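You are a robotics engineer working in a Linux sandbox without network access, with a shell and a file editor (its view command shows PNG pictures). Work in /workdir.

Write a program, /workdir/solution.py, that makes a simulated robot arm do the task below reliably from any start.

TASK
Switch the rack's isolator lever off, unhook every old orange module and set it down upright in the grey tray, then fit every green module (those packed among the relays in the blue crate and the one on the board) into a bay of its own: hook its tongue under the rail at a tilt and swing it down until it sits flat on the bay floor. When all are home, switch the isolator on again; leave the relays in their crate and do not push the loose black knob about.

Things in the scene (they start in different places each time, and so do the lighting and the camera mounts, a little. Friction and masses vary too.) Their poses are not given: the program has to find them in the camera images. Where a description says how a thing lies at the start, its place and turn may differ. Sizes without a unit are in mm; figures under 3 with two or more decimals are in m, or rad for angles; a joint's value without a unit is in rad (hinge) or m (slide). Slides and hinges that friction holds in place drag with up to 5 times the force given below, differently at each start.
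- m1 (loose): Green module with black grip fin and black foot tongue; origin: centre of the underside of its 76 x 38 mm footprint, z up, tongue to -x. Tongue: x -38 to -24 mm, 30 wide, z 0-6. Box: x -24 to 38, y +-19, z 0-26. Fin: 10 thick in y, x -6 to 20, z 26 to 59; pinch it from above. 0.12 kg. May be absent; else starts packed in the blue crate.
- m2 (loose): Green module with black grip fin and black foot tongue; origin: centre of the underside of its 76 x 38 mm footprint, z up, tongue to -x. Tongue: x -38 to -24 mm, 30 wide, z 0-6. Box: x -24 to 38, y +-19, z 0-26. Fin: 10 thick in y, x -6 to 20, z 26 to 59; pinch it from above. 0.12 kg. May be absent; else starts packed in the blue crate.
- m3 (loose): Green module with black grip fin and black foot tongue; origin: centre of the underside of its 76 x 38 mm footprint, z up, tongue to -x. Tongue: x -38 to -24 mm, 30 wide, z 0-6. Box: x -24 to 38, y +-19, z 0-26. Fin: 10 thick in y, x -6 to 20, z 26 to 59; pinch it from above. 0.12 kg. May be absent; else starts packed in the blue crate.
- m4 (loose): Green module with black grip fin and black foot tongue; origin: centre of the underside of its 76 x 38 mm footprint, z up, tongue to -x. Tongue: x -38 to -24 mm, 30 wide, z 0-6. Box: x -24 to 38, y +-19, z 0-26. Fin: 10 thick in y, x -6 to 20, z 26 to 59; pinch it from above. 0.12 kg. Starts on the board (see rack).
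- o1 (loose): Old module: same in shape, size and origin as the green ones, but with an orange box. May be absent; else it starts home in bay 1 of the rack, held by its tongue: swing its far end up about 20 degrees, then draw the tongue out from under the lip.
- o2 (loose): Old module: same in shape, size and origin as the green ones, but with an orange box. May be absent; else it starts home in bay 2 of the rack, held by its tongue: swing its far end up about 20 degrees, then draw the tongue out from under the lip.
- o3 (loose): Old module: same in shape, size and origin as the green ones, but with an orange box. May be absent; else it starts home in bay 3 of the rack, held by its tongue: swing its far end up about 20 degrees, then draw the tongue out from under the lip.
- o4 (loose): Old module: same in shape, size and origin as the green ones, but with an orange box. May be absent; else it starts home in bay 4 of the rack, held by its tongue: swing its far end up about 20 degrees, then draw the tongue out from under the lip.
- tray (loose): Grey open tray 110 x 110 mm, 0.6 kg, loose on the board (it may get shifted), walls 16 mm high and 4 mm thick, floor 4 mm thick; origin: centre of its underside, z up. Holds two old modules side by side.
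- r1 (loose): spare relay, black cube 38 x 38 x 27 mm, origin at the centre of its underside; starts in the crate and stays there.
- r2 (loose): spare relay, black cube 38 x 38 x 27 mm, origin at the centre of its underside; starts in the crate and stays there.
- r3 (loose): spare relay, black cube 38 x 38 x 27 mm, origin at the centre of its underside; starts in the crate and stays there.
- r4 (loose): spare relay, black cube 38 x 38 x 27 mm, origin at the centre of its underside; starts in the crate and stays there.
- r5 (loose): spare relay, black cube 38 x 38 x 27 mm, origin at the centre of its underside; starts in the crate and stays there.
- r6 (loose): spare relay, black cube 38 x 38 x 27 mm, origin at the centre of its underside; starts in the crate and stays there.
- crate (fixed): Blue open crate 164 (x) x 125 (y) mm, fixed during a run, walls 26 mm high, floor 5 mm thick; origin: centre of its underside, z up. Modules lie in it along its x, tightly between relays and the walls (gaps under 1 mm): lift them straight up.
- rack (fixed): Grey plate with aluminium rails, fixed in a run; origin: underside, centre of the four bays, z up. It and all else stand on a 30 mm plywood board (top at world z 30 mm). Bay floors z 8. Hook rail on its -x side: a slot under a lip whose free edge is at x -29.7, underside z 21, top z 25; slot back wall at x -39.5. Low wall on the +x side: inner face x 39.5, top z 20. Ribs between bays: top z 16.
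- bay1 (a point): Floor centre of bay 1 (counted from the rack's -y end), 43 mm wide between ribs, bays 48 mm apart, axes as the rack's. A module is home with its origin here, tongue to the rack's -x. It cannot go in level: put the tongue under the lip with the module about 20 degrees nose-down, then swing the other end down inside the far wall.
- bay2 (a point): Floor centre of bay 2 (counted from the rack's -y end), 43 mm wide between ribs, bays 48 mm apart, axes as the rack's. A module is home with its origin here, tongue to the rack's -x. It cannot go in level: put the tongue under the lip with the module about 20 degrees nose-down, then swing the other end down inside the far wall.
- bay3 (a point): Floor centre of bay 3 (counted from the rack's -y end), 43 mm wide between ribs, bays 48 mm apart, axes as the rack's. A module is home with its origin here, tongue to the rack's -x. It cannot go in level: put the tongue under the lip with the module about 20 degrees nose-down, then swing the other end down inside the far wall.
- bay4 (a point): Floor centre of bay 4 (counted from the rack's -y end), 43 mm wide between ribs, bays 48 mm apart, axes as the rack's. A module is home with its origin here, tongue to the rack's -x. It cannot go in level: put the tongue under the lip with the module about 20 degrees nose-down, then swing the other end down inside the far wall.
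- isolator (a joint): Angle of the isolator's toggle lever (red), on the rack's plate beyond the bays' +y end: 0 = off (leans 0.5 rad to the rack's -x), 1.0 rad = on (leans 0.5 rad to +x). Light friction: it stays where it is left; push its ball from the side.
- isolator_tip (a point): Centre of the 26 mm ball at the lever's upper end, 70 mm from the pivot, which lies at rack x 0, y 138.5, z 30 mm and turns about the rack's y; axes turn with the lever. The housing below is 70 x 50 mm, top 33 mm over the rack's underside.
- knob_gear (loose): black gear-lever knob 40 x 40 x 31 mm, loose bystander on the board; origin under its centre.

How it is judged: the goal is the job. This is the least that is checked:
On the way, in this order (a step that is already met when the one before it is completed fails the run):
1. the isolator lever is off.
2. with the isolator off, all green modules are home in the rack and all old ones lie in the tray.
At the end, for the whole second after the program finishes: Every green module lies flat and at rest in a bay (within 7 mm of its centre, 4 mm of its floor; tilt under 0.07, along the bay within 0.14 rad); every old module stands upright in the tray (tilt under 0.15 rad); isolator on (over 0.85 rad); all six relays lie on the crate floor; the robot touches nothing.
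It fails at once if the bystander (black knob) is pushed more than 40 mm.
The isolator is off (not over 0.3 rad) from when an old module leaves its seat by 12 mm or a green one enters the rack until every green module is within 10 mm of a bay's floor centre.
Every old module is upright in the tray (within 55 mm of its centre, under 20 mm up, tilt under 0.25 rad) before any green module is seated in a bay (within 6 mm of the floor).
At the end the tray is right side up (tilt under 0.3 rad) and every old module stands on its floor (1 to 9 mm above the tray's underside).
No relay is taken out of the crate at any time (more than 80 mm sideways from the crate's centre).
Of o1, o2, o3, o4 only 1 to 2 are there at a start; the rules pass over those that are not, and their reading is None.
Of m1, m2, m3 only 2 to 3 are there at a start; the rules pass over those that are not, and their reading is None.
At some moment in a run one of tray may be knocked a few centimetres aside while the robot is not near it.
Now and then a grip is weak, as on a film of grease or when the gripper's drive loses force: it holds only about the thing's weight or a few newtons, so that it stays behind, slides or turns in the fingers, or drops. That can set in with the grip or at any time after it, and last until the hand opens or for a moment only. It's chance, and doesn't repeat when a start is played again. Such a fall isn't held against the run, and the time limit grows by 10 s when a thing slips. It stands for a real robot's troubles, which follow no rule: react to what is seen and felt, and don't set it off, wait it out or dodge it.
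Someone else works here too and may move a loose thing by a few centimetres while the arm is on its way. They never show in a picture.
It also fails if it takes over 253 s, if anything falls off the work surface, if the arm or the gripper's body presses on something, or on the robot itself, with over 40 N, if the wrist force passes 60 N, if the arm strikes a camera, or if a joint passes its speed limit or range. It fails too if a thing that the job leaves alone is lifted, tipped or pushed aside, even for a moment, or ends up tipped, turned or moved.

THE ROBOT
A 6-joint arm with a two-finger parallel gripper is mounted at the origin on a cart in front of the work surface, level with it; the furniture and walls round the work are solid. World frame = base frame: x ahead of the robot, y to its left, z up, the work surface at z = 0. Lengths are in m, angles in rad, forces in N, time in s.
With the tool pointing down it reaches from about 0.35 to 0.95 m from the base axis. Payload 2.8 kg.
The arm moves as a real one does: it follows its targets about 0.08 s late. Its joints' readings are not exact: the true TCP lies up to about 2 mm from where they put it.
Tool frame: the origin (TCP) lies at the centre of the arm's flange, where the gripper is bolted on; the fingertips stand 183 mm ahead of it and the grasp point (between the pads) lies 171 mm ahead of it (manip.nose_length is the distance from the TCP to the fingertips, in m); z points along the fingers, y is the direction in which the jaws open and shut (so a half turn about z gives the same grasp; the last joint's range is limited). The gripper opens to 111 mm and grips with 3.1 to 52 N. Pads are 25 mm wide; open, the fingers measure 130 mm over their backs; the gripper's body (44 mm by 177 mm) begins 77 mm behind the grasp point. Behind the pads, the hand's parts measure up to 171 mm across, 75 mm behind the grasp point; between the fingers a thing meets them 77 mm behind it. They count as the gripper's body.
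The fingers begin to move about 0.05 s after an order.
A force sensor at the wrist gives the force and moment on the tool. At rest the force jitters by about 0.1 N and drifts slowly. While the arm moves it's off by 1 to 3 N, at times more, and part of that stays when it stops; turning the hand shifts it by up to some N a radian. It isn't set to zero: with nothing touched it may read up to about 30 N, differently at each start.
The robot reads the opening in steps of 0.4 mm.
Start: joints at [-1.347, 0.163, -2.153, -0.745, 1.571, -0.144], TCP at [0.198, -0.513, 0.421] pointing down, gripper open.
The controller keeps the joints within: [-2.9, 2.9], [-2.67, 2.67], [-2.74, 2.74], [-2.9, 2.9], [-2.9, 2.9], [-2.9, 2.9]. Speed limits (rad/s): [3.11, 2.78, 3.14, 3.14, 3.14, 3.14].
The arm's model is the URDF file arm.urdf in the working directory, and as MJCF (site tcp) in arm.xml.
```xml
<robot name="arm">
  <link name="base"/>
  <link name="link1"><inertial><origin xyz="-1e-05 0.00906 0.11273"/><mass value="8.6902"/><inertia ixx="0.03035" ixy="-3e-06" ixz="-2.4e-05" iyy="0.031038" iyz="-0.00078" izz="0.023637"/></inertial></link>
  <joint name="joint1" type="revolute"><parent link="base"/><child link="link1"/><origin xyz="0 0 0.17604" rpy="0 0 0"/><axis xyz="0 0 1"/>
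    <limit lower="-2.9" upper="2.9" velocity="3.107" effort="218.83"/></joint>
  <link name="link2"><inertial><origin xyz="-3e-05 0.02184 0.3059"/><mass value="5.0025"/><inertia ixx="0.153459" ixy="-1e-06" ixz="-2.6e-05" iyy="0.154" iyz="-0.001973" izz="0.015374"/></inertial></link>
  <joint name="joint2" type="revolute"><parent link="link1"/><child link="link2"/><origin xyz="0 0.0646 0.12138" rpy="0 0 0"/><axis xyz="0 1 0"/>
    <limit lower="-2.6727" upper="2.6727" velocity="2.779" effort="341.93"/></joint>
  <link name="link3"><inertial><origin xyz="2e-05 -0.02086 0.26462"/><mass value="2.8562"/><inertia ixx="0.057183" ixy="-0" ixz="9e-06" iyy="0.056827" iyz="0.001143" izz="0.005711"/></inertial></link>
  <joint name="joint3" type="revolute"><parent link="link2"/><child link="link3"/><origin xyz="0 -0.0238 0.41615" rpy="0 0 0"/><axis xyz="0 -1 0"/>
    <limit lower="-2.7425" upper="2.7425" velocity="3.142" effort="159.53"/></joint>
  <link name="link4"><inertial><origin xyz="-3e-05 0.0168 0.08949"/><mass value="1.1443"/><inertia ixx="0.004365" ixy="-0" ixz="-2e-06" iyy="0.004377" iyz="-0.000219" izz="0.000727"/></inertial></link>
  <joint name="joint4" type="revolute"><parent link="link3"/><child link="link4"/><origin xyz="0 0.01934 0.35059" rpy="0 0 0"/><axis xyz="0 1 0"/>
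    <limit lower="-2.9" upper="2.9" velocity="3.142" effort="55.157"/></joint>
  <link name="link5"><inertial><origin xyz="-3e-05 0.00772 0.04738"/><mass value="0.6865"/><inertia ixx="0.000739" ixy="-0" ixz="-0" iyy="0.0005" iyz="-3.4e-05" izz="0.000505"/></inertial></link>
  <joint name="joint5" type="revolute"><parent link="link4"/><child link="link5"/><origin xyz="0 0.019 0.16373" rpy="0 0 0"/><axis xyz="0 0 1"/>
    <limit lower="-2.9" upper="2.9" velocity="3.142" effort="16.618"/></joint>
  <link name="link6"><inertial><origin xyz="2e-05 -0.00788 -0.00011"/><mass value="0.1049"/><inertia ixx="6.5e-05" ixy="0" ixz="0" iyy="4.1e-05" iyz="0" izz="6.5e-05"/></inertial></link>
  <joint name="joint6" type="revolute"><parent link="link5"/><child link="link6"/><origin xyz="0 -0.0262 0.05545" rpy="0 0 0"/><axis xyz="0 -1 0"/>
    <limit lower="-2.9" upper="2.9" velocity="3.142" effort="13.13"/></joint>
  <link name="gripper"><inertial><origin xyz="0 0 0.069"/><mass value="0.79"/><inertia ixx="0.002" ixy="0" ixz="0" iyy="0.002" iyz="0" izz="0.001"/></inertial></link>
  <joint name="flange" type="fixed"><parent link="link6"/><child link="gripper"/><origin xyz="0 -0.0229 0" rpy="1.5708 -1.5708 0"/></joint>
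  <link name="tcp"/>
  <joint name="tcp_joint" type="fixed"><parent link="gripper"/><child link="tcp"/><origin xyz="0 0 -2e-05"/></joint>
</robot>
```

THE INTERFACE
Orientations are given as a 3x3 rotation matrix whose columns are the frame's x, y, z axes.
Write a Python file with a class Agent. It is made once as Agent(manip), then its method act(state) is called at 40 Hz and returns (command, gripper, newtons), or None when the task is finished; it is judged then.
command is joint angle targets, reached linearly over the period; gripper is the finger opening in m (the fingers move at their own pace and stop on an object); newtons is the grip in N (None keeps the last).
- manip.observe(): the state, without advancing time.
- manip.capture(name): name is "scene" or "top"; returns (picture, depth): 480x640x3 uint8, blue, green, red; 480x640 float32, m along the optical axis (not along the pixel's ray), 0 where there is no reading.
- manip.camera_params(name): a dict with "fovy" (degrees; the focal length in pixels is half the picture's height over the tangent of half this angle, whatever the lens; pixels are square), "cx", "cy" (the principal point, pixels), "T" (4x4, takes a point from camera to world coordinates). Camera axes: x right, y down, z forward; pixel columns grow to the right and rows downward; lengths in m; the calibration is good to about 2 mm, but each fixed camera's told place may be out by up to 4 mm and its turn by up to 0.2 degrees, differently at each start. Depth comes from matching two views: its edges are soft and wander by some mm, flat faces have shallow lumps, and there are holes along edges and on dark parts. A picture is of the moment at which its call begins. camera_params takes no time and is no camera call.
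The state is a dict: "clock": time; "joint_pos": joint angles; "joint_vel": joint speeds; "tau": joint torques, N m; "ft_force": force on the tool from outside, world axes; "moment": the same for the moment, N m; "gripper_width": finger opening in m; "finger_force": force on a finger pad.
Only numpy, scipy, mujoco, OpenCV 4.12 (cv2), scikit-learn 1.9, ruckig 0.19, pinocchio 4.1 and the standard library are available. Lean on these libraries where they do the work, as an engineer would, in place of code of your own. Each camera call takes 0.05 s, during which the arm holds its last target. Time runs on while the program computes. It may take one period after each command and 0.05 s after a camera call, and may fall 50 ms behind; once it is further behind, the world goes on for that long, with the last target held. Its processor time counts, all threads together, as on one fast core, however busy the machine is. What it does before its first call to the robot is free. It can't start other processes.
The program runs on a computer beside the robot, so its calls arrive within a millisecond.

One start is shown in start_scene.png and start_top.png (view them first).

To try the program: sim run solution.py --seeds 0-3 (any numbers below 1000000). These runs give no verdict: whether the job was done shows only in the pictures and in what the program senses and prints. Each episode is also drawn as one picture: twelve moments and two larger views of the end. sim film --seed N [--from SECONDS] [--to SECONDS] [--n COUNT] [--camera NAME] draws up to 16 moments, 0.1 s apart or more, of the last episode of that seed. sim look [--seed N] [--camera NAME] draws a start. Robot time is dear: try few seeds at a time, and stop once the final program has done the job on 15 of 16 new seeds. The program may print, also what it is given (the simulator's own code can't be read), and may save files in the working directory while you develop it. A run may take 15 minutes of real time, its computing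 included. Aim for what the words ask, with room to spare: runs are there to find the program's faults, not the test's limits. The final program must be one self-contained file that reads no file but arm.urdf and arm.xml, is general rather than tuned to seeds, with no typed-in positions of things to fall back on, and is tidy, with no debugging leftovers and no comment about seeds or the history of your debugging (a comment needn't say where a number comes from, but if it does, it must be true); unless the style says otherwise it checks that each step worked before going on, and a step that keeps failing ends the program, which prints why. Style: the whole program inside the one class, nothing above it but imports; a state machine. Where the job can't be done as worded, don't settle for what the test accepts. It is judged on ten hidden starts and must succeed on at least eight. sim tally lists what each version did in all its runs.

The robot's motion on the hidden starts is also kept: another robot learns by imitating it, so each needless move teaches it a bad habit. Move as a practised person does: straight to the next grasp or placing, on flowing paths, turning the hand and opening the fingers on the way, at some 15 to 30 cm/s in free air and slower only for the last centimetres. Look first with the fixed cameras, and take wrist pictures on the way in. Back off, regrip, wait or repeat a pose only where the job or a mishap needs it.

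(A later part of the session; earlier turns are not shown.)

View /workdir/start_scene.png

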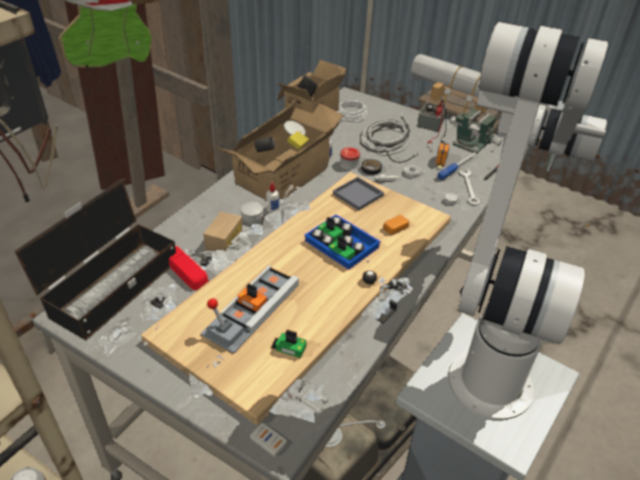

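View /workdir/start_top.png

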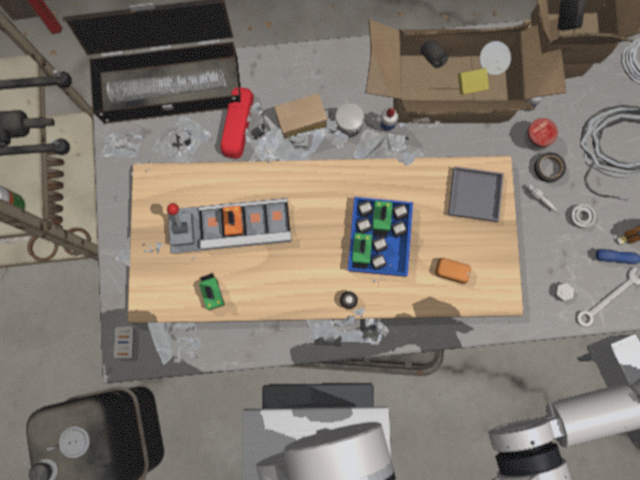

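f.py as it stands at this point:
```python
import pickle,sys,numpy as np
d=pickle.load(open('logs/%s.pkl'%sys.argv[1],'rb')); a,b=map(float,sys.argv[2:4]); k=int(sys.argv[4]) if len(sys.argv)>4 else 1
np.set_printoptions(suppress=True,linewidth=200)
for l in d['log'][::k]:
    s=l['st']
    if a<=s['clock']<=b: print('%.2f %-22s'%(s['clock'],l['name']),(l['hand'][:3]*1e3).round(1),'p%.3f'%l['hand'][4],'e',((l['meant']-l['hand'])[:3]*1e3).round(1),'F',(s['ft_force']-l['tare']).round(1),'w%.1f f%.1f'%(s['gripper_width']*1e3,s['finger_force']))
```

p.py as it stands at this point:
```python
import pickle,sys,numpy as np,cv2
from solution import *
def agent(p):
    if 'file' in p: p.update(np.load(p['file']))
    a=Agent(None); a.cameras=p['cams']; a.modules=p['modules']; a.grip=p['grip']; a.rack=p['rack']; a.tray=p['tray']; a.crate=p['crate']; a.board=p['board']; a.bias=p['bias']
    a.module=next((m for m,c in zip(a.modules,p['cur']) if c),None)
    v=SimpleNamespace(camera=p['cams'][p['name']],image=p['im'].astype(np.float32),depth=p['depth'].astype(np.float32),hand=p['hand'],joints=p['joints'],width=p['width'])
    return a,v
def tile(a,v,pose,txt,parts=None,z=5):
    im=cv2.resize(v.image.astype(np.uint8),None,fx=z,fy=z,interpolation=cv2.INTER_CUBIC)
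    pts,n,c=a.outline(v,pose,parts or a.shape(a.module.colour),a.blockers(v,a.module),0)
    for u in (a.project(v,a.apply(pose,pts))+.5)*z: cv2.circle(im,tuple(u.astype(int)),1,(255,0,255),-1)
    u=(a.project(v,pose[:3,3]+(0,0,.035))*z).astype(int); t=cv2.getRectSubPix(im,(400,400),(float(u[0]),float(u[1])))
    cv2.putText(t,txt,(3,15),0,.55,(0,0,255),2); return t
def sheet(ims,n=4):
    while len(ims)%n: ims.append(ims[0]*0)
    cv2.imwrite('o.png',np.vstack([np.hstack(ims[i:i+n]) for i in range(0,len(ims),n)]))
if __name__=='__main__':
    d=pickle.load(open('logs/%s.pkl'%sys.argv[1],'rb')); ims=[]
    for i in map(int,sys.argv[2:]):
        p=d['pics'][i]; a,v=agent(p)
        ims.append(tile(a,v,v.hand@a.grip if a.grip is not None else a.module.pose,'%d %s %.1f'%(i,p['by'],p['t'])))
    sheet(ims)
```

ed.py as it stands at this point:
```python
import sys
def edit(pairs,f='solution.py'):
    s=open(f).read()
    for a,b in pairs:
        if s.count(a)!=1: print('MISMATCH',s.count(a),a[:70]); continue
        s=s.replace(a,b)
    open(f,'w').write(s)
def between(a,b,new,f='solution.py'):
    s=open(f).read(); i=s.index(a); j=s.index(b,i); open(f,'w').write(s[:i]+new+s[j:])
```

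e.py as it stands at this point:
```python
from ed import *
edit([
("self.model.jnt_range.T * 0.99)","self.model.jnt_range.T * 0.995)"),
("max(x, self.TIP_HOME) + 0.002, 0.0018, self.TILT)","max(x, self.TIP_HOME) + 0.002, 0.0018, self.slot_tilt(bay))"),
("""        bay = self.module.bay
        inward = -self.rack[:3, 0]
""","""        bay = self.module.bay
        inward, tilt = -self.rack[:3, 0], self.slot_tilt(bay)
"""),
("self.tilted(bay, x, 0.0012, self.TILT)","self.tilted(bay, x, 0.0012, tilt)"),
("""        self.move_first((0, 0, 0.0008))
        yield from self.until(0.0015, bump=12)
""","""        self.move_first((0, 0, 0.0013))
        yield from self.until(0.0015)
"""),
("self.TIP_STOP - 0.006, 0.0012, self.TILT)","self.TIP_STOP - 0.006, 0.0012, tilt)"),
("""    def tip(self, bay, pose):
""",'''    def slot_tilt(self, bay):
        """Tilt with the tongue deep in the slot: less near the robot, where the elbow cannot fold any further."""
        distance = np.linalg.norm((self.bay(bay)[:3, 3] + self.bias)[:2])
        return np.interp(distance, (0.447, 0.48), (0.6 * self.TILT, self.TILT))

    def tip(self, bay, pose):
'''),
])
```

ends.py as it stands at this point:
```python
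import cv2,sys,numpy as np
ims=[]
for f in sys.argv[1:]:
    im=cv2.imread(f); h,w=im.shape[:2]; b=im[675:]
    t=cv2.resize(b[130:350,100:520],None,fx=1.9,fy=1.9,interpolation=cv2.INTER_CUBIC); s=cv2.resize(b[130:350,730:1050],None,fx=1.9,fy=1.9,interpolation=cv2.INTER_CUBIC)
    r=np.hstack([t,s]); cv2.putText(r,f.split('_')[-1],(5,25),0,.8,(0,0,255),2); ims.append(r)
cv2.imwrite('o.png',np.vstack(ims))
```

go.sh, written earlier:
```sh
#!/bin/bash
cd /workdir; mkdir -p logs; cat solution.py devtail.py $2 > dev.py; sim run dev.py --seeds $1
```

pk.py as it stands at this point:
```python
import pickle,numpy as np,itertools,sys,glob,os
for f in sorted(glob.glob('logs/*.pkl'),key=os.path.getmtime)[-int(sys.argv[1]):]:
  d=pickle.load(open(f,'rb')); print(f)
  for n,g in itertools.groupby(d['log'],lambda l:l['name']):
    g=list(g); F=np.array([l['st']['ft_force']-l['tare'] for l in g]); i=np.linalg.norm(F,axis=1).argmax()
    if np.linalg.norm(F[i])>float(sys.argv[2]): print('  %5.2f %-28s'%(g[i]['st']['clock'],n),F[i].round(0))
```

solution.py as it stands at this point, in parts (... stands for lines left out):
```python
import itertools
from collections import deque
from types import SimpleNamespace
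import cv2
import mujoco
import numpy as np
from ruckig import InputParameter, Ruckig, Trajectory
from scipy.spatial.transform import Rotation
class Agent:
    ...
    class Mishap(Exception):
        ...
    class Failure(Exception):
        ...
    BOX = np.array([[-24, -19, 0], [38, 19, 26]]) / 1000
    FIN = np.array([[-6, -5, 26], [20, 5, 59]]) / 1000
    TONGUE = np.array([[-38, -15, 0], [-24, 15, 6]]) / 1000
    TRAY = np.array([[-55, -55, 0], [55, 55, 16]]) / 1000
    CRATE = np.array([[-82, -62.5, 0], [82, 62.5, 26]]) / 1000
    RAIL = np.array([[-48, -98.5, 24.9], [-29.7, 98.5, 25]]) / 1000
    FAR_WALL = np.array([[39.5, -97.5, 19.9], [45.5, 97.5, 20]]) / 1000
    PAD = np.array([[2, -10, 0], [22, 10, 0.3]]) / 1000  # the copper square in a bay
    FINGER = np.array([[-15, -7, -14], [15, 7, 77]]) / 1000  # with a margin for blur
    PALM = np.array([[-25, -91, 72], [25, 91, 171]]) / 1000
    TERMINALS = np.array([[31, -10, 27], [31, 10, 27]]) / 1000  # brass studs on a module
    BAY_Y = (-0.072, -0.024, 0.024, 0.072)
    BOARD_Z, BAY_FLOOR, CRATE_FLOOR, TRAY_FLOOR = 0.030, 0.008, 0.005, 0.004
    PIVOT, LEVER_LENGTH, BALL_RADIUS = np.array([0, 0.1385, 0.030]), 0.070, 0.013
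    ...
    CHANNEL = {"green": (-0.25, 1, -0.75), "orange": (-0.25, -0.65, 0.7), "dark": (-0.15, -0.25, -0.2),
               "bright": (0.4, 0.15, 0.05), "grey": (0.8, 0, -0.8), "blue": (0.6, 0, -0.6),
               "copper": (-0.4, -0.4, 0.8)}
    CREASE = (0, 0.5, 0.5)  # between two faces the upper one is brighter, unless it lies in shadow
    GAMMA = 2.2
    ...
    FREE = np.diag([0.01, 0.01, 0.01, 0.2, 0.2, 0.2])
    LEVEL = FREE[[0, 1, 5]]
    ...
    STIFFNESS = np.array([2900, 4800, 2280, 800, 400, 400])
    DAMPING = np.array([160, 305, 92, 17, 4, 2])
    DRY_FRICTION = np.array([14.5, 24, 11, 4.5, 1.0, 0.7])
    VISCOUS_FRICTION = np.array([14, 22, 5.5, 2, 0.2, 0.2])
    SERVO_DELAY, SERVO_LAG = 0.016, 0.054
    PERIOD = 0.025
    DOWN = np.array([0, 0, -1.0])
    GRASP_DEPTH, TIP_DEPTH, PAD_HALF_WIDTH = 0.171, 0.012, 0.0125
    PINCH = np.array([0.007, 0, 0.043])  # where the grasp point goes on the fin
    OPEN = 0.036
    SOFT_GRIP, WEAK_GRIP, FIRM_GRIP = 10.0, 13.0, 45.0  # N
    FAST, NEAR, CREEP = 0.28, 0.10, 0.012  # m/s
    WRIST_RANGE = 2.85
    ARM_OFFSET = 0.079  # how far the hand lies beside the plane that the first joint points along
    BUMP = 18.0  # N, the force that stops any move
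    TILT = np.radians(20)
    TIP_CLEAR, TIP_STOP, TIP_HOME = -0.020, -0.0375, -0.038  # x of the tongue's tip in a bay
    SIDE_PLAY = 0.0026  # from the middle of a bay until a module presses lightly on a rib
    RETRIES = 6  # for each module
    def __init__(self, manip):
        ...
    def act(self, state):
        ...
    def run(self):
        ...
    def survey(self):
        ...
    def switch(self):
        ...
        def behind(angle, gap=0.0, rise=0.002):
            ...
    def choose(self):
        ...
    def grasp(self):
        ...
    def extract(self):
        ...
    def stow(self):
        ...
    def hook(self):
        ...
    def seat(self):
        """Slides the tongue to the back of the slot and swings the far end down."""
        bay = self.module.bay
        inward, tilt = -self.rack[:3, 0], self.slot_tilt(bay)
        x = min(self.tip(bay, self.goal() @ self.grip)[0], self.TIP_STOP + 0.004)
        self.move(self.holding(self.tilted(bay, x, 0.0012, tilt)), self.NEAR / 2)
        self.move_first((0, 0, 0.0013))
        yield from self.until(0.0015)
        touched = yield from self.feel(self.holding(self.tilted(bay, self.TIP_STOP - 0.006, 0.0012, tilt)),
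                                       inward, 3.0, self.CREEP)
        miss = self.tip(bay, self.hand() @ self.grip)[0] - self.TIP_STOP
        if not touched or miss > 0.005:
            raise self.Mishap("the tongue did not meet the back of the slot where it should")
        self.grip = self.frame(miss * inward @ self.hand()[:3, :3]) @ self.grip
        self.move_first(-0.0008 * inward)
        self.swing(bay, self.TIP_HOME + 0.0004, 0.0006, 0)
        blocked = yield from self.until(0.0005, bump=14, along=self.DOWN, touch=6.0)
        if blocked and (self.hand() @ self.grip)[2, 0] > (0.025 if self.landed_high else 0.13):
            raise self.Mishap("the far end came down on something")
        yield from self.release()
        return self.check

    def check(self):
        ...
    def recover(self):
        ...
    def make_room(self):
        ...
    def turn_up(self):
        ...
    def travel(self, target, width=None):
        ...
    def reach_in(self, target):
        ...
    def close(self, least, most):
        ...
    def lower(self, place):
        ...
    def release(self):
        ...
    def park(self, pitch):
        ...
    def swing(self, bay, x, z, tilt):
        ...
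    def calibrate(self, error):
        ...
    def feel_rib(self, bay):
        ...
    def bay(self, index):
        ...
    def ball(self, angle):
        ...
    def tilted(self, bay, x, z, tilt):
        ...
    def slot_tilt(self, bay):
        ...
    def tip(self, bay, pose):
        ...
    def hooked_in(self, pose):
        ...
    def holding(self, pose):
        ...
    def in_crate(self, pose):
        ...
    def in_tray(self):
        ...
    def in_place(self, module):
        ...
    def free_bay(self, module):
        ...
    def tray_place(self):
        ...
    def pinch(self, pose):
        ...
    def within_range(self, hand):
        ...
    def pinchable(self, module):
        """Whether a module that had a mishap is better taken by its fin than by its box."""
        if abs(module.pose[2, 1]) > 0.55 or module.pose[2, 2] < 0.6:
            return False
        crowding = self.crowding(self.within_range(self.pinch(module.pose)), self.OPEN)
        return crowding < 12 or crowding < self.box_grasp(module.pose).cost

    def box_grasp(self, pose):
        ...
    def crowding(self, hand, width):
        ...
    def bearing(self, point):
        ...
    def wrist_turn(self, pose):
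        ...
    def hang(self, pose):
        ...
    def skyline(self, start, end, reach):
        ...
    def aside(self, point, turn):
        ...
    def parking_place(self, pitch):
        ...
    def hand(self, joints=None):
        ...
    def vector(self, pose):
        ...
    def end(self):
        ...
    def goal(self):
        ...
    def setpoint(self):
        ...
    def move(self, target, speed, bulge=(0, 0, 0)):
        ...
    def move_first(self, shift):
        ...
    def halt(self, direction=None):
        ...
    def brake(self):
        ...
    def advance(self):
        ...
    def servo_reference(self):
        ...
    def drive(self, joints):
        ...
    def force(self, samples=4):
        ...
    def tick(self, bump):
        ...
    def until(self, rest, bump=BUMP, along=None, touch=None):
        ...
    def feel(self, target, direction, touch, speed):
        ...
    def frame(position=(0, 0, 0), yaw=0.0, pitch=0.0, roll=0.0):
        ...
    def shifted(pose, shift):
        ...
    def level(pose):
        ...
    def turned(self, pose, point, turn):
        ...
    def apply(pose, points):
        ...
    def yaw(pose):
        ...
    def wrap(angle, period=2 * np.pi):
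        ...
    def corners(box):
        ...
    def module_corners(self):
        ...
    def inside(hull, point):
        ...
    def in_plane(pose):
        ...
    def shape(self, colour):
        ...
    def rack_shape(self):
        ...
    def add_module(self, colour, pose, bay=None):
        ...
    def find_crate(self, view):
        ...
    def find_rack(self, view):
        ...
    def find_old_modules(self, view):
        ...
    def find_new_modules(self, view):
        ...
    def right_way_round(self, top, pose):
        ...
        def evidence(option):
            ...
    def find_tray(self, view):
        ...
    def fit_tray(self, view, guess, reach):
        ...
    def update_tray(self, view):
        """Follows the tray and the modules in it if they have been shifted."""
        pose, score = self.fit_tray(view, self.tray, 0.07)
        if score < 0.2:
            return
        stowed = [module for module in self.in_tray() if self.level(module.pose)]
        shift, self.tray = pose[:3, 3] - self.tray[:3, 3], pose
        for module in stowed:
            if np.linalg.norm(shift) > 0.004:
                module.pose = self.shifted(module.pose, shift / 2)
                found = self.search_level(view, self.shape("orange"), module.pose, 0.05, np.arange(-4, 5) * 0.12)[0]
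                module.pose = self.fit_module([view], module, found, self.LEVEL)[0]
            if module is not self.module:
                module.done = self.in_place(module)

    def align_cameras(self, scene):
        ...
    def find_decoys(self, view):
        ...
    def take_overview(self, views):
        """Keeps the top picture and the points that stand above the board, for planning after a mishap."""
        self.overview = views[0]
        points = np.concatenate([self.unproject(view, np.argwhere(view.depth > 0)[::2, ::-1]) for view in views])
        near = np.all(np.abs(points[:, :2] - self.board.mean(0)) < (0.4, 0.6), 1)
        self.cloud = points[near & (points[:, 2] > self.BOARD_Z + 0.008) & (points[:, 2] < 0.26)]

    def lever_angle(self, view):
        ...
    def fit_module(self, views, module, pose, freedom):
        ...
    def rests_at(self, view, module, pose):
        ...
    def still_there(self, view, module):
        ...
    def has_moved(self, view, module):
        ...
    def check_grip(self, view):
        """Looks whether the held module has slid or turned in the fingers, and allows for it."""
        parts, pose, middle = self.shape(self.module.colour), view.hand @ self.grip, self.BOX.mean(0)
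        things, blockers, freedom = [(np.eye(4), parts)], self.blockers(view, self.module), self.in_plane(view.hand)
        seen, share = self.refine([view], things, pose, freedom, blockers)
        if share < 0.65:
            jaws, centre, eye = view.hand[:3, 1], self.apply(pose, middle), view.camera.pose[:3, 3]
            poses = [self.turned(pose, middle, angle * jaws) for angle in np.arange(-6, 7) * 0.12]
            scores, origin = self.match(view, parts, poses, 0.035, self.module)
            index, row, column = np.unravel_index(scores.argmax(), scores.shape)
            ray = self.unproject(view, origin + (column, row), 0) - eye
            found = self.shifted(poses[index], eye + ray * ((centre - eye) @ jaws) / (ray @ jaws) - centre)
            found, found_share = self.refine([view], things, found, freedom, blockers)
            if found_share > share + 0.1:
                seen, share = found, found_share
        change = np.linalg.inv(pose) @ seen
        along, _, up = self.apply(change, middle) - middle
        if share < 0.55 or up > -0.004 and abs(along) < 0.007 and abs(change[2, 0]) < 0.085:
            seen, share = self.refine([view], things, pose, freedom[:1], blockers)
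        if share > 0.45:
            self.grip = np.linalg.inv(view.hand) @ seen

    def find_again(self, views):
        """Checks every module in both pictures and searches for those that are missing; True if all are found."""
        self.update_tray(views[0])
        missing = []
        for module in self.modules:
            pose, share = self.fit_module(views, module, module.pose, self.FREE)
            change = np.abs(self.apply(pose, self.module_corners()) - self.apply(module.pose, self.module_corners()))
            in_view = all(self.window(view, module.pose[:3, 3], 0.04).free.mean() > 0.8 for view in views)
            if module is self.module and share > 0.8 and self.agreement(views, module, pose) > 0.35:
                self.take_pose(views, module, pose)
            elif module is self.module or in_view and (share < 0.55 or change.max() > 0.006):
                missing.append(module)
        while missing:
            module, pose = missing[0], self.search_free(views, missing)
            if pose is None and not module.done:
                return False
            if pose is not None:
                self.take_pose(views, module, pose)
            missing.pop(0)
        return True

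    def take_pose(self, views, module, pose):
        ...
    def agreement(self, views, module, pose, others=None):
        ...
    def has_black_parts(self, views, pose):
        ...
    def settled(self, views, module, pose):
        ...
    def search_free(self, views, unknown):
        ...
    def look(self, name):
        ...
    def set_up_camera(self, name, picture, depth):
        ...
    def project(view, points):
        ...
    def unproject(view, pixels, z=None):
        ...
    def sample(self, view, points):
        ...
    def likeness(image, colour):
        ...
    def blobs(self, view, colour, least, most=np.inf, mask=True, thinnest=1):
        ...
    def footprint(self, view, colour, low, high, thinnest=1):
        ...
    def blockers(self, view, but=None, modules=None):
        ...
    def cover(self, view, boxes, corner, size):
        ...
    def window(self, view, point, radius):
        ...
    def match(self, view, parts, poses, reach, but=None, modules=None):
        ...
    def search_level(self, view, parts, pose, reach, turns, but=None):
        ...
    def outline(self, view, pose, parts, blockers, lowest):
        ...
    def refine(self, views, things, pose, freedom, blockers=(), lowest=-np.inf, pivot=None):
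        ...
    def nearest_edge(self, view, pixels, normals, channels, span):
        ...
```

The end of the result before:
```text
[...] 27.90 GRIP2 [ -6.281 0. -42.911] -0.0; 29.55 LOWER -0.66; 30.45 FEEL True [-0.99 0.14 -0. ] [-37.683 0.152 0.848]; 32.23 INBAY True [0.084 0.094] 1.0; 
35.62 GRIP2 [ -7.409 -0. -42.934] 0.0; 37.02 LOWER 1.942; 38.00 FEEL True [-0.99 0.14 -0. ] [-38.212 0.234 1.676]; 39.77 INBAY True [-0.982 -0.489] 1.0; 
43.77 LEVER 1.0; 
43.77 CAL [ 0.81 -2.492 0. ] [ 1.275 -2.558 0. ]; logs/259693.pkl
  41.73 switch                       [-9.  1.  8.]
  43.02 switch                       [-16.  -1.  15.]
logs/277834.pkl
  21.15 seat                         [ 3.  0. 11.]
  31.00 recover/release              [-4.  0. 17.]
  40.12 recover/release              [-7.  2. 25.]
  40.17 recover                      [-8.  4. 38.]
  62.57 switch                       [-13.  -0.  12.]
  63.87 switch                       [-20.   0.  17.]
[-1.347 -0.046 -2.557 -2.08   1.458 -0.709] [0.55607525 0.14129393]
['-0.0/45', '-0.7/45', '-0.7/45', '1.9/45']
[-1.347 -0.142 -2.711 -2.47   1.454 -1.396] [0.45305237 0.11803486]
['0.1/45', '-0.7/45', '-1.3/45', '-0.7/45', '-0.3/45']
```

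```bash
cd /workdir && awk '$1>27 && $1<47' logs/277834.txt | grep -v -E 'agree' | cut -c1-125; python f.py 277834 35.2 37.2 4; python - <<'E'
from p import *
d=pickle.load(open('logs/277834.pkl','rb')); P=d['pics']; ims=[]
for i,p in enumerate(P):
    if 27<p['t']<46 and p['by'] in('hook','recover'):
        a,v=agent(p); ims.append(tile(a,v,v.hand@a.grip if a.grip is not None else a.module.pose,'%d %s %s %.1f'%(i,p['name'],p['by'],p['t'])))
sheet(ims[:8])
E
```

View /workdir/o.png

```text
27.60 LOOK 10 scene hook
27.60   refine check_grip d [2.  0.  2.4] [-0.    -0.095 -0.   ] share 0.738
27.60 GRIP2 [ -4.899   0.    -40.621] 0.095
29.23 FEEL True [ 0.  0. -1.] [-19.36   -0.026  -1.387]
29.23 LOWER -1.347
30.23 FEEL True [-0.999  0.047 -0.   ] [-36.705   0.042   1.403]
33.33 LOOK 11 top recover
33.33 LOOK 12 scene recover
33.33   search grey [-11.4  20.5   0. ] 0.276
33.33   refine fit_tray d [ 1.5 -0.4  0. ] [0.    0.    0.002] share 1.0
33.33   search orange [-12.9   2.1  -0. ] 0.064
33.33   refine update_tray d [-0.  0.  0.] [ 0.  0. -0.] share 0.0
33.33   refine find_again d [10.4 -3.5 -1. ] [-0.025  0.017 -0.122] share 1.0
33.33   refine find_again d [-1.2 -0.2  0.6] [-0.014  0.001 -0.067] share 0.802
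33.33   refine find_again d [-3.4 -1.5 -3.5] [-0.046  0.095 -0.014] share 0.918
33.33   refine settled d [0.6 1.4 0. ] [0.    0.    0.012] share 0.866
33.33   refine find_again d [-1.3 -1.6  0.6] [-0.033  0.034 -0.006] share 0.89
33.33   refine find_again d [0.3 0.5 0.2] [ 0.019 -0.007  0.001] share 0.952
34.22 LOOK 13 scene grasp
34.22   refine has_moved d [-0.5 -0.6  0. ] [ 0.     0.    -0.036] share 0.818
36.69 FEEL False [ 0.  0. -1.] [  13.665 -166.577   -2.705]
37.62 LOOK 14 scene recover
37.62   refine rests_at d [ 0.2  0.  -0.4] [-0.   -0.02  0.  ] share 0.803
37.62   refine rests_at d [-0.6  0.2  0. ] [0. 0. 0.] share 0.803
37.69    crowd pinchable 41
37.69    crowd box_grasp 26
37.69    crowd box_grasp 29
37.69    crowd box_grasp 26
37.69    crowd box_grasp 29
37.69    crowd box_grasp 81
37.69    crowd box_grasp 84
37.69    crowd box_grasp 81
37.69    crowd box_grasp 84
37.69    crowd box_grasp 26
37.69    crowd box_grasp 29
37.69    crowd box_grasp 26
37.69    crowd box_grasp 29
37.69    crowd box_grasp 81
37.69    crowd box_grasp 84
37.69    crowd box_grasp 81
37.69    crowd box_grasp 84
42.44 LOOK 15 top recover
42.44 LOOK 16 scene recover
42.44   search grey [0. 0. 0.] 0.741
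42.44   refine fit_tray d [0.1 0.3 0. ] [0.    0.    0.002] share 1.0
42.44   refine find_again d [11.3 -0.9  0.6] [-0.015  0.012 -0.134] share 0.955
42.44   refine find_again d [-0.6  1.   0.7] [ 0.013  0.02  -0.008] share 0.917
42.44   refine settled d [ 0.9 -0.7  0. ] [0.    0.    0.001] share 0.923
42.44   refine find_again d [-0.6 -1.1  0.4] [-0.044  0.016 -0.023] share 0.93
42.44   refine find_again d [-1.1 -1.6  0.3] [-0.028  0.035 -0.001] share 0.896
42.44   refine find_again d [0.1 0.6 0.1] [ 0.021 -0.005 -0.006] share 0.951
42.44   FREE [ 0.509 -0.332  0.035  0.655  0.013 -0.017]
42.44   refine settled d [0.4 0.2 0. ] [0.    0.    0.016] share 0.955
43.97    crowd pinchable 1
45.34 LOOK 17 scene grasp
45.34   refine has_moved d [-0.3 -0.6 -0. ] [0.    0.    0.002] share 0.786
35.24 grasp/close            [ 499.9 -124.8   78. ] p0.000 e [0.1 0.2 0.2] F [-0.1 -0.1  0.6] w22.7 f0.0
35.34 grasp/close            [ 499.9 -124.9   78. ] p0.000 e [0.1 0.2 0. ] F [-0.2 -1.2  1.3] w10.5 f0.5
35.44 hook/travel            [ 499.8 -124.8   78. ] p0.000 e [0.1 0.2 0. ] F [-0.5  0.1  0.6] w9.7 f45.0
35.54 hook/travel            [ 500.2 -125.    78.8] p-0.001 e [-0.2  0.3 -0.4] F [-1.1 -0.3 -0.7] w10.1 f14.2
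35.64 hook/travel/brake      [ 500.  -124.9   82.8] p-0.001 e [-0.   0.3 -0.6] F [-0.6 -0.4 -0.8] w10.1 f6.6
35.74 hook/travel/brake      [ 499.5 -124.7   87.8] p0.002 e [0.5 0.  0.6] F [-0.4  0.2 -1.1] w10.1 f6.5
35.84 hook/travel/feel/feel  [ 499.8 -124.8   91.8] p0.001 e [0.1 0.2 0.5] F [-0.6  0.2 -0. ] w10.1 f6.5
35.94 hook/travel/feel/feel  [ 500.3 -125.    93. ] p-0.001 e [-0.3  0.4 -0. ] F [-0.5  0.   0.8] w10.1 f6.5
36.04 hook/travel/feel/feel  [ 500.2 -125.    91.8] p-0.001 e [-0.2  0.3  0.1] F [-0.6 -0.1  0.4] w10.1 f6.5
36.14 hook/travel/feel/feel  [ 500.  -124.9   90. ] p-0.001 e [-0.1  0.3 -0.2] F [-0.4  0.3  0.1] w10.1 f6.5
36.24 hook/travel/feel/feel  [ 500.1 -124.9   87.5] p-0.001 e [-0.1  0.3 -0.1] F [-0.2  0.3  0.9] w10.1 f6.5
36.34 hook/travel/feel/feel  [ 500.1 -124.9   84.9] p-0.001 e [-0.1  0.3  0.1] F [-0.4 -0.2  1. ] w10.1 f6.5
36.44 hook/travel/feel/feel  [ 500.1 -124.9   82.5] p-0.001 e [-0.2  0.3  0.1] F [-0.2 -0.4  1. ] w10.1 f6.5
36.54 hook/travel/feel/feel  [ 500.2 -125.    80.2] p-0.001 e [-0.2  0.3  0. ] F [-0.3 -0.1  0.3] w10.1 f6.5
36.64 hook/travel/feel/feel  [ 500.3 -125.    78.7] p-0.001 e [-0.3  0.4 -0.2] F [-0.2  0.   0.6] w10.1 f6.5
36.74 recover/release        [ 500.2 -125.    78.3] p-0.001 e [-0.2  0.3 -0.3] F [-0.5 -0.3 -0.1] w10.1 f6.5
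36.84 recover                [ 500.2 -125.    78.3] p-0.001 e [-0.2  0.3 -0.3] F [-0.4 -0.1 -0.2] w17.7 f0.0
36.94 recover                [ 500.2 -125.    78.4] p-0.001 e [-0.2  0.3 -0.3] F [-0.8  0.2 -0.6] w28.5 f0.0
37.04 recover                [ 500.1 -124.9   80. ] p-0.001 e [-0.1  0.3 -0.5] F [-0.2 -0.2 -0.7] w31.8 f0.0
37.14 recover                [ 499.9 -124.9   85.4] p-0.000 e [ 0.   0.2 -0.5] F [ 0.1 -0.1 -0.6] w32.1 f0.0
```

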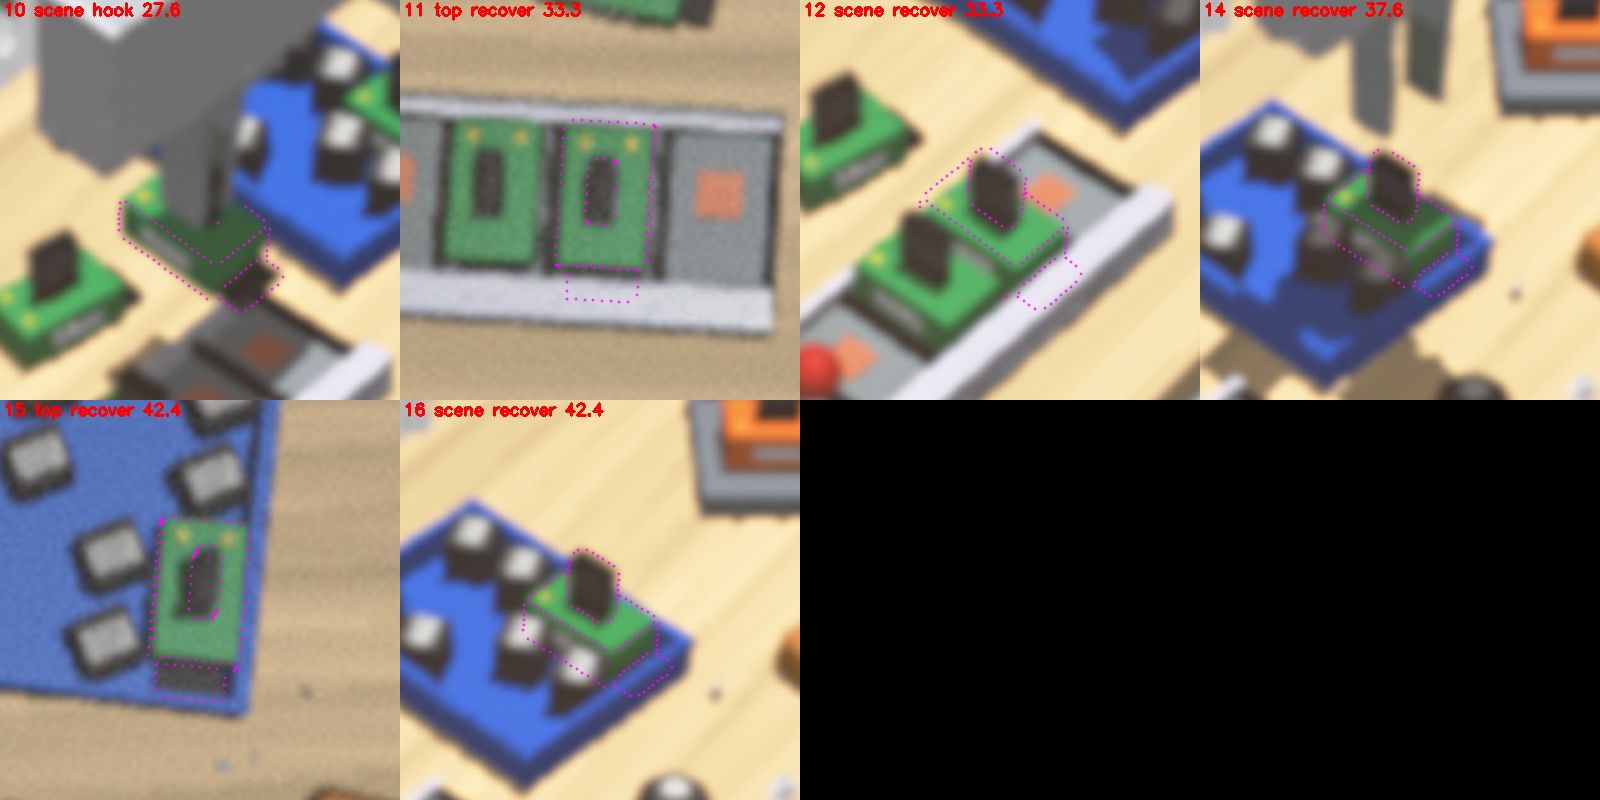

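```bash
cd /workdir && cat > e.py <<'E'
from ed import *
edit([
("abs(change[2, 0]) < 0.085:","abs(change[2, 0]) < 0.15:"),
("until(0.0005, bump=14,","until(0.0005, bump=25,"),
("(points[:, 2] < 0.26)]","(points[:, 2] < 0.18)]"),
('''"""Keeps the top picture and the points that stand above the board, for planning after a mishap."""''',
 '''"""Keeps the top picture and the points between the board and the raised hand, for planning after a mishap."""'''),
("""        if abs(module.pose[2, 1]) > 0.55 or module.pose[2, 2] < 0.6:
            return False
        crowding = self.crowding(self.within_range(self.pinch(module.pose)), self.OPEN)
        return crowding < 12 or crowding < self.box_grasp(module.pose).cost
""","""        pose = module.pose
        if abs(pose[2, 1]) > 0.55 or pose[2, 2] < 0.6 or abs(self.wrist_turn(pose)) > self.WRIST_RANGE + 0.15:
            return False
        crowding = self.crowding(self.within_range(self.pinch(pose)), self.OPEN)
        return self.level(pose) or crowding < 12 or crowding < self.box_grasp(pose).cost
"""),
("""                module.pose = self.shifted(module.pose, shift / 2)
                found = self.search_level(view, self.shape("orange"), module.pose, 0.05, np.arange(-4, 5) * 0.12)[0]
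                module.pose = self.fit_module([view], module, found, self.LEVEL)[0]
""","""                module.pose = self.shifted(module.pose, shift)
                found, score = self.search_level(view, self.shape("orange"), module.pose, 0.06, np.arange(-4, 5) * 0.12)
                if score > 0.2:
                    module.pose = self.fit_module([view], module, found, self.LEVEL)[0]
"""),
])
E
python e.py; awk 'length>120{print FNR" "length}' solution.py; ./go.sh 706;  ./go.sh 704,701 drop.py; python pk.py 3 22
```

```text
seed 706: ran (55.45 s, 0.35 s of it while the program computed)
  peaks (forces smoothed over 0.04 s; joint_speed as a share of its limit): {'wrist_N': 20.35, 'joint_speed': 0.73}; upsets: ['tray knocked at 32.3 s']
  printed:
    39.0 s, seat: the tongue did not meet the back of the slot where it should.
    key 277834 done [np.True_, True, True, True, True] tries [0, 1, 0, 0, 0] lever 1 bias [-3.9  2.5  0. ]
seed 706 drawn, picture: /workdir/pics/film_204_706.png
1 run
seed 704: ran (94.8 s, 7.33 s of it while the program computed)
  peaks (forces smoothed over 0.04 s; joint_speed as a share of its limit): {'wrist_N': 17.55, 'joint_speed': 0.6}; upsets: ['m4 was moved 15 mm at 2.4 s', 'tray knocked at 30.9 s']
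  printed:
    22.4 forced drop of 0 [ 0.554 -0.249  0.161]
    22.8 s, stow: the module slipped out of the fingers.
    40.2 forced drop of 4 [ 0.578 -0.083  0.155]
    40.6 s, hook: the module slipped out of the fingers.
    76.4 forced drop of 2 [0.526 0.119 0.156]
    76.7 s, hook: the module slipped out of the fingers.
    key 245167 done [np.True_, np.True_, True, True, True] tries [1, 0, 1, 0, 3] lever 1 bias [1.3 4.6 0. ]
seed 701: ran (95.94 s, 7.49 s of it while the program computed)
  peaks (forces smoothed over 0.04 s; joint_speed as a share of its limit): {'wrist_N': 15.65, 'joint_speed': 0.59}; upsets: ['m4 was moved 23 mm at 2.4 s', 'tray knocked at 45.7 s']
  printed:
    12.7 forced drop of 0 [ 0.584 -0.09   0.133]
    13.0 s, stow: the module slipped out of the fingers.
    32.2 forced drop of 1 [0.569 0.176 0.161]
    32.5 s, stow: the module slipped out of the fingers.
    48.5 forced drop of 4 [0.567 0.049 0.125]
    48.9 s, hook: the module slipped out of the fingers.
    key 279916 done [np.True_, np.True_, True, True, True] tries [1, 1, 0, 0, 2] lever 1 bias [-1.3 -1.5  0. ]
seed 701 drawn, picture: /workdir/pics/film_206_701.png
seed 704 drawn, picture: /workdir/pics/film_206_704.png
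2 run
logs/277834.pkl
  53.23 switch                       [-20.   1.  16.]
logs/245167.pkl
  92.51 switch                       [-17.  -4.  17.]
logs/279916.pkl
  93.66 switch                       [-16.  -5.  16.]
```

```bash
cd /workdir && python f.py 277834 36.4 39.1 6; awk '$1>34 && $1<43' logs/277834.txt | grep -E 'GRIP|LOWER|FEEL|check_grip'; python ends.py pics/film_204_706.png pics/film_206_70[14].png
```

View /workdir/o.png

```text
36.42 hook/lower/lower/feel/feel [457.2  45.8  96.5] p-0.349 e [-0.2 -0.   0.4] F [-0.2  0.1 -0.5] w9.7 f18.4
36.58 hook/lower/lower/feel/feel [457.3  45.8  94.9] p-0.350 e [-0.3 -0.   0.1] F [-0.1  0.2 -0.3] w9.7 f18.4
36.73 hook/lower/lower/feel/feel [457.3  45.8  93.2] p-0.350 e [-0.3 -0.   0. ] F [-0.7 -0.2 -0.3] w9.7 f18.4
36.88 hook/lower/lower/feel/feel [457.3  45.8  91.4] p-0.350 e [-0.3 -0.   0.1] F [-0.1  0.2 -0.6] w9.7 f18.4
37.02 hook/lower/lower/feel/feel [457.4  45.8  89.9] p-0.351 e [-0.4 -0.  -0.2] F [-0.4  0.1  2.1] w9.7 f18.4
37.17 seat                   [457.4  45.8  88. ] p-0.351 e [-0.4 -0.  -0.1] F [ 0.8 -0.1  2.7] w9.7 f18.4
37.33 seat                   [456.1  45.9  87.7] p-0.342 e [ 0.8 -0.1  1.7] F [-0.2  0.1 -1.2] w9.7 f18.4
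37.48 seat                   [455.8  45.9  89.5] p-0.328 e [ 0.1 -0.1 -0.5] F [-0.2 -0.1 -0.3] w9.7 f18.4
37.62 seat                   [453.9  46.   87.3] p-0.295 e [ 0.5 -0.1  0.7] F [-0.1 -0.1  0.4] w9.7 f18.4
37.77 seat                   [452.5  45.8  86.8] p-0.265 e [0.3 0.1 0.2] F [ 0.3  0.2 -0.5] w9.7 f18.4
37.92 seat                   [451.3  45.7  86.1] p-0.236 e [-0.1  0.3 -0. ] F [1.1 0.2 0.8] w9.7 f18.4
38.08 seat/feel/feel         [450.1  45.8  85.3] p-0.216 e [0.  0.3 0.2] F [2.1 0.6 0.1] w9.7 f18.4
38.23 seat/feel/feel         [448.7  45.7  85.2] p-0.213 e [0.  0.4 0.2] F [ 1.3 -0.2  0.8] w9.7 f18.4
38.38 seat/feel/feel         [446.9  45.9  85.6] p-0.215 e [ 0.1  0.4 -0.3] F [ 1.7 -0.6  1.1] w9.7 f18.4
38.52 seat/feel/feel         [445.   46.   85.4] p-0.214 e [ 0.2  0.3 -0. ] F [ 1.5 -0.3  1.3] w9.7 f18.4
38.67 seat/feel/feel         [443.2  46.1  85.4] p-0.214 e [ 0.2  0.3 -0. ] F [ 2.  -0.5  1.3] w9.7 f18.4
38.83 seat/feel/feel         [441.4  46.2  85.4] p-0.214 e [ 0.2  0.2 -0. ] F [ 1.3 -0.4  1.1] w9.7 f18.4
38.98 recover/release        [440.2  46.3  85.4] p-0.214 e [ 0.1  0.2 -0. ] F [ 1.6 -0.   1. ] w9.7 f18.4
35.10   refine check_grip d [ 1.6  0.  -1.9] [ 0.    -0.074  0.   ] share 0.469
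35.10   refine check_grip d [ 4.1  0.  -7.2] [-0.    -0.161 -0.   ] share 0.333
35.10   refine check_grip d [ 0.3 -0.  -0. ] [-0.  0. -0.] share 0.516
35.10 GRIP2 [ -6.764   0.    -43.056] -0.0
37.15 FEEL True [ 0.  0. -1.] [-19.462   0.023  -5.49 ]
37.15 LOWER -5.441
38.98 FEEL False [-0.999  0.047 -0.   ] [-43.341  -0.19    1.226]
```

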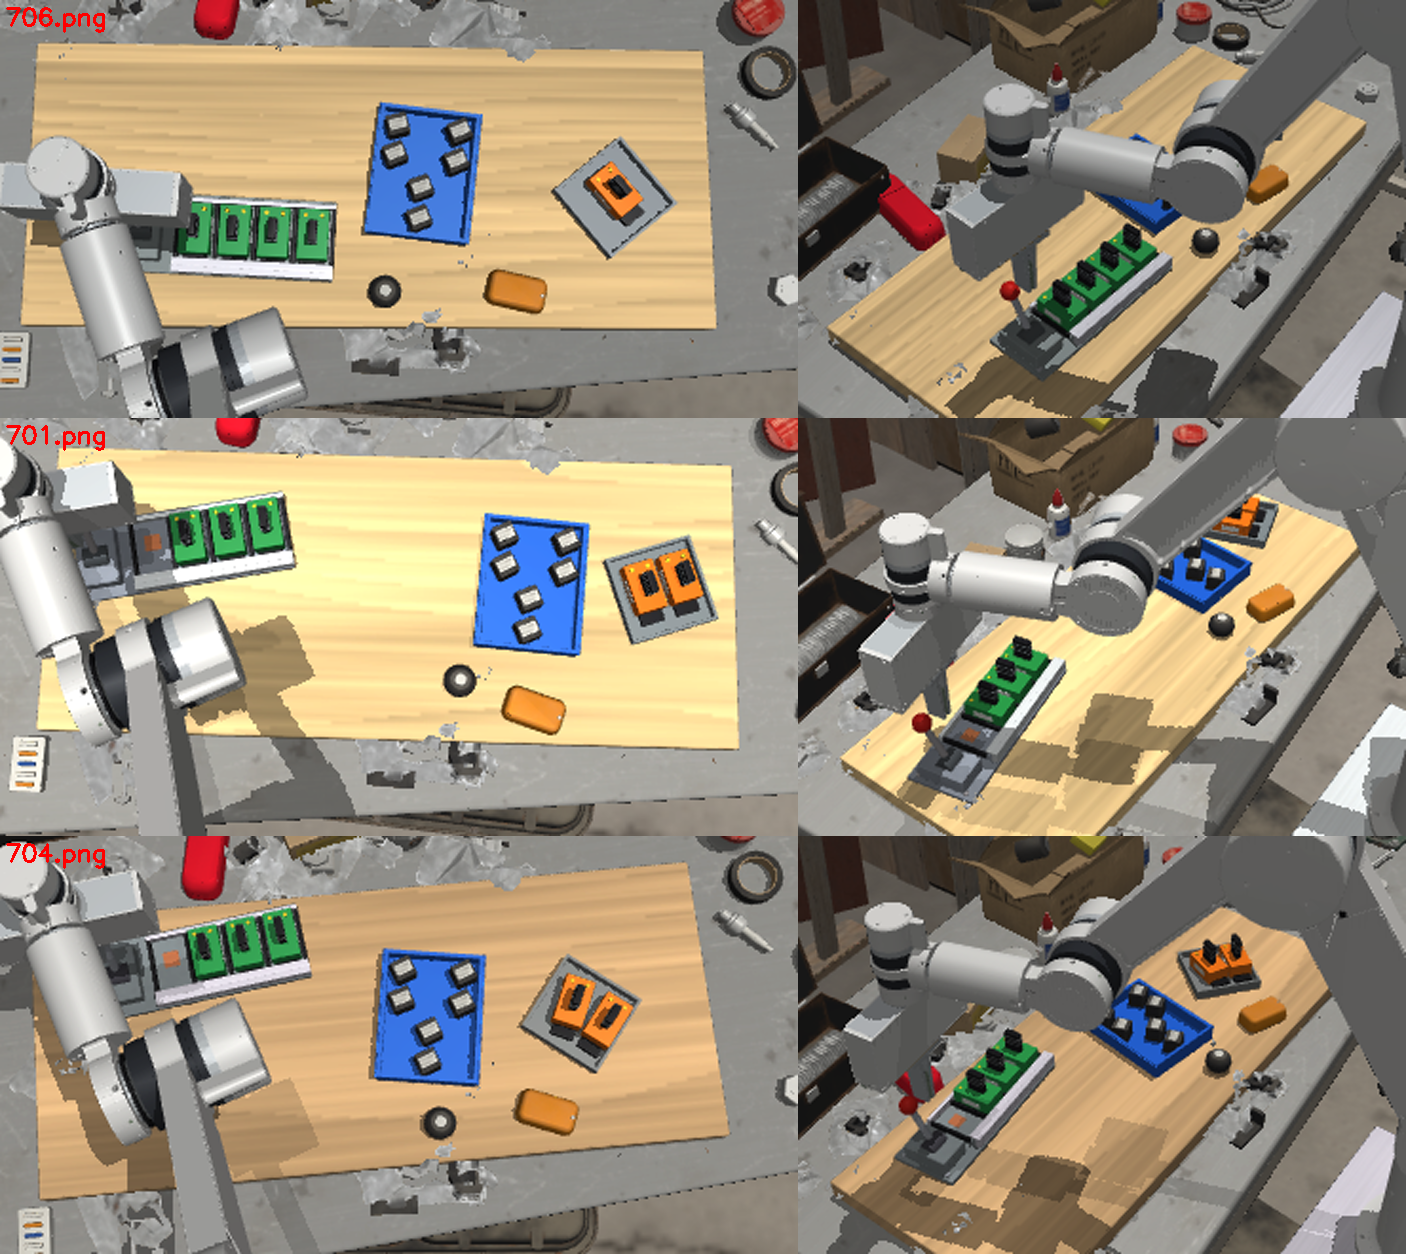

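```bash
cd /workdir && cp solution.py v17.py && cat > e.py <<'E'
from ed import *
edit([
("""            pose, share = self.fit_module(views, module, module.pose, self.FREE)
            change =""","""            guesses = [module.pose]
            if module is self.module and module.colour == "green" and module.bay is not None:
                guesses.append(self.bay(module.bay))  # let go in its bay, it often falls home
            pose, share = max((self.fit_module(views, module, guess, self.FREE) for guess in guesses),
                              key=lambda fit: fit[1])
            change ="""),
])
E
python e.py; cat > t11.py <<'E'
from p import *
import glob,os,copy,time
np.set_printoptions(suppress=True,linewidth=200)
for f in sorted(glob.glob('logs/*.pkl'),key=os.path.getmtime):
    d=pickle.load(open(f,'rb')); P=d['pics']
    for i,p in enumerate(P[:-1]):
        if p['name']=='top' and p['by']=='recover':
            a,top=agent(p); _,sc=agent(P[i+1]); m=a.module; k=p['cur'].index(True)
            if m.colour!='green' or m.bay is None or not hasattr(m,'tries'): continue
            V=[top,sc]; fits=[a.fit_module(V,m,g,a.FREE) for g in (m.pose,a.bay(m.bay))]; pose,sh=max(fits,key=lambda x:x[1])
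            ok=sh>.8 and a.agreement(V,m,pose)>.35
            nxt=P[i+2]['modules'][k] if i+2<len(P) else None
            loc=lambda q:np.r_[(np.linalg.inv(a.bay(m.bay))@q)[:3,3]*1e3,q[2,0]*100,q[2,1]*100].round(0)
            if ok: a.take_pose(V,m,pose)
            print(f[5:11],i,[round(float(s),2) for _,s in fits],'accept' if ok else 'search',(loc(pose),m.done) if ok else '','| was',loc(nxt.pose),nxt.done)
E
python t11.py
```

```text
272104 19 [0.88, 0.88] accept (array([-1., -2.,  2., -2., -6.]), True) | was [-0.  0.  0.  0.  0.] True
273927 21 [0.95, 0.96] accept (array([-3., -0.,  1., -3., -1.]), True) | was [-2.  0.  0.  0.  0.] True
256339 18 [0.61, 0.95] accept (array([-1., -0.,  0., -1., -1.]), True) | was [-0. -0. -0.  0.  0.] True
256339 26 [0.92, 0.94] accept (array([-3., -1.,  1., -3., -2.]), True) | was [-2. -0. -0.  0.  0.] True
249683 17 [0.19, 0.17] search  | was [ 17. -18.  10.   6.  -1.] False
249683 21 [0.97, 0.17] accept (array([ 17., -18.,  11.,   6.,  -0.]), False) | was [ 17. -18.  11.   6.  -0.] False
249683 30 [0.29, 0.31] search  | was [-141.  -25.   -8.    0.    0.] False
271462 15 [0.08, 0.92] accept (array([11., -2.,  7., 18., -2.]), False) | was [11. -2.  7. 19. -0.] False
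271462 25 [0.17, 0.29] search  | was [-122.  -28.   -8.    0.    0.] False
271462 30 [0.43, 0.97] accept (array([-0., -1.,  0.,  1., -3.]), True) | was [-1.  0.  0.  0.  0.] True
244010 26 [0.11, 0.28] search  | was [-114.  113.    4.   53.   -0.] False
244010 29 [0.45, 0.2] search  | was [-105.  120.   -8.    0.    0.] False
247714 27 [0.16, 0.16] search  | was [-120.  -36.   -3.   -0.   39.] False
247714 30 [0.54, 0.14] search  | was [-123.  -35.   -8.    0.    0.] False
253318 17 [0.15, 0.23] search  | was [  -9. -108.   15.  -29.  -21.] False
253318 22 [0.49, 0.96] accept (array([-1.,  1.,  1., -1., -1.]), True) | was [-1.  1.  0.  0.  0.] True
253318 32 [0.0, 0.18] search  | was [-105.   45.    2.    0.  -54.] False
253318 35 [0.35, 0.19] search  | was [-110.   50.   -8.    0.    0.] False
249424 17 [0.53, 0.87] accept (array([-0., -1., -0., -1., -1.]), True) | was [-0. -1.  0.  0.  0.] True
276111 16 [0.91, 0.94] accept (array([-2., -1.,  1., -2., -1.]), True) | was [-1. -1.  0.  0.  0.] True
274605 9 [0.53, 0.95] accept (array([-0., -1., -1., -1., -1.]), True) | was [-0.  0.  0.  0.  0.] True
277834 15 [0.81, 0.88] accept (array([-2., -2.,  0., -2., -6.]), True) | was [-1.  0.  0.  0.  0.] True
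245167 17 [0.21, 0.26] search  | was [-114.  -35.    5.   54.    0.] False
245167 20 [0.46, 0.24] search  | was [-234.  -34.   -8.    0.   -0.] False
245167 29 [0.0, 0.27] search  | was [-87. -34.  -8.   0.   0.] False
279916 19 [0.12, 0.22] search  | was [-107. -120.    2.   -0.   55.] False
279916 22 [0.32, 0.23] search  | was [-107. -121.   -8.    0.    0.] False
```

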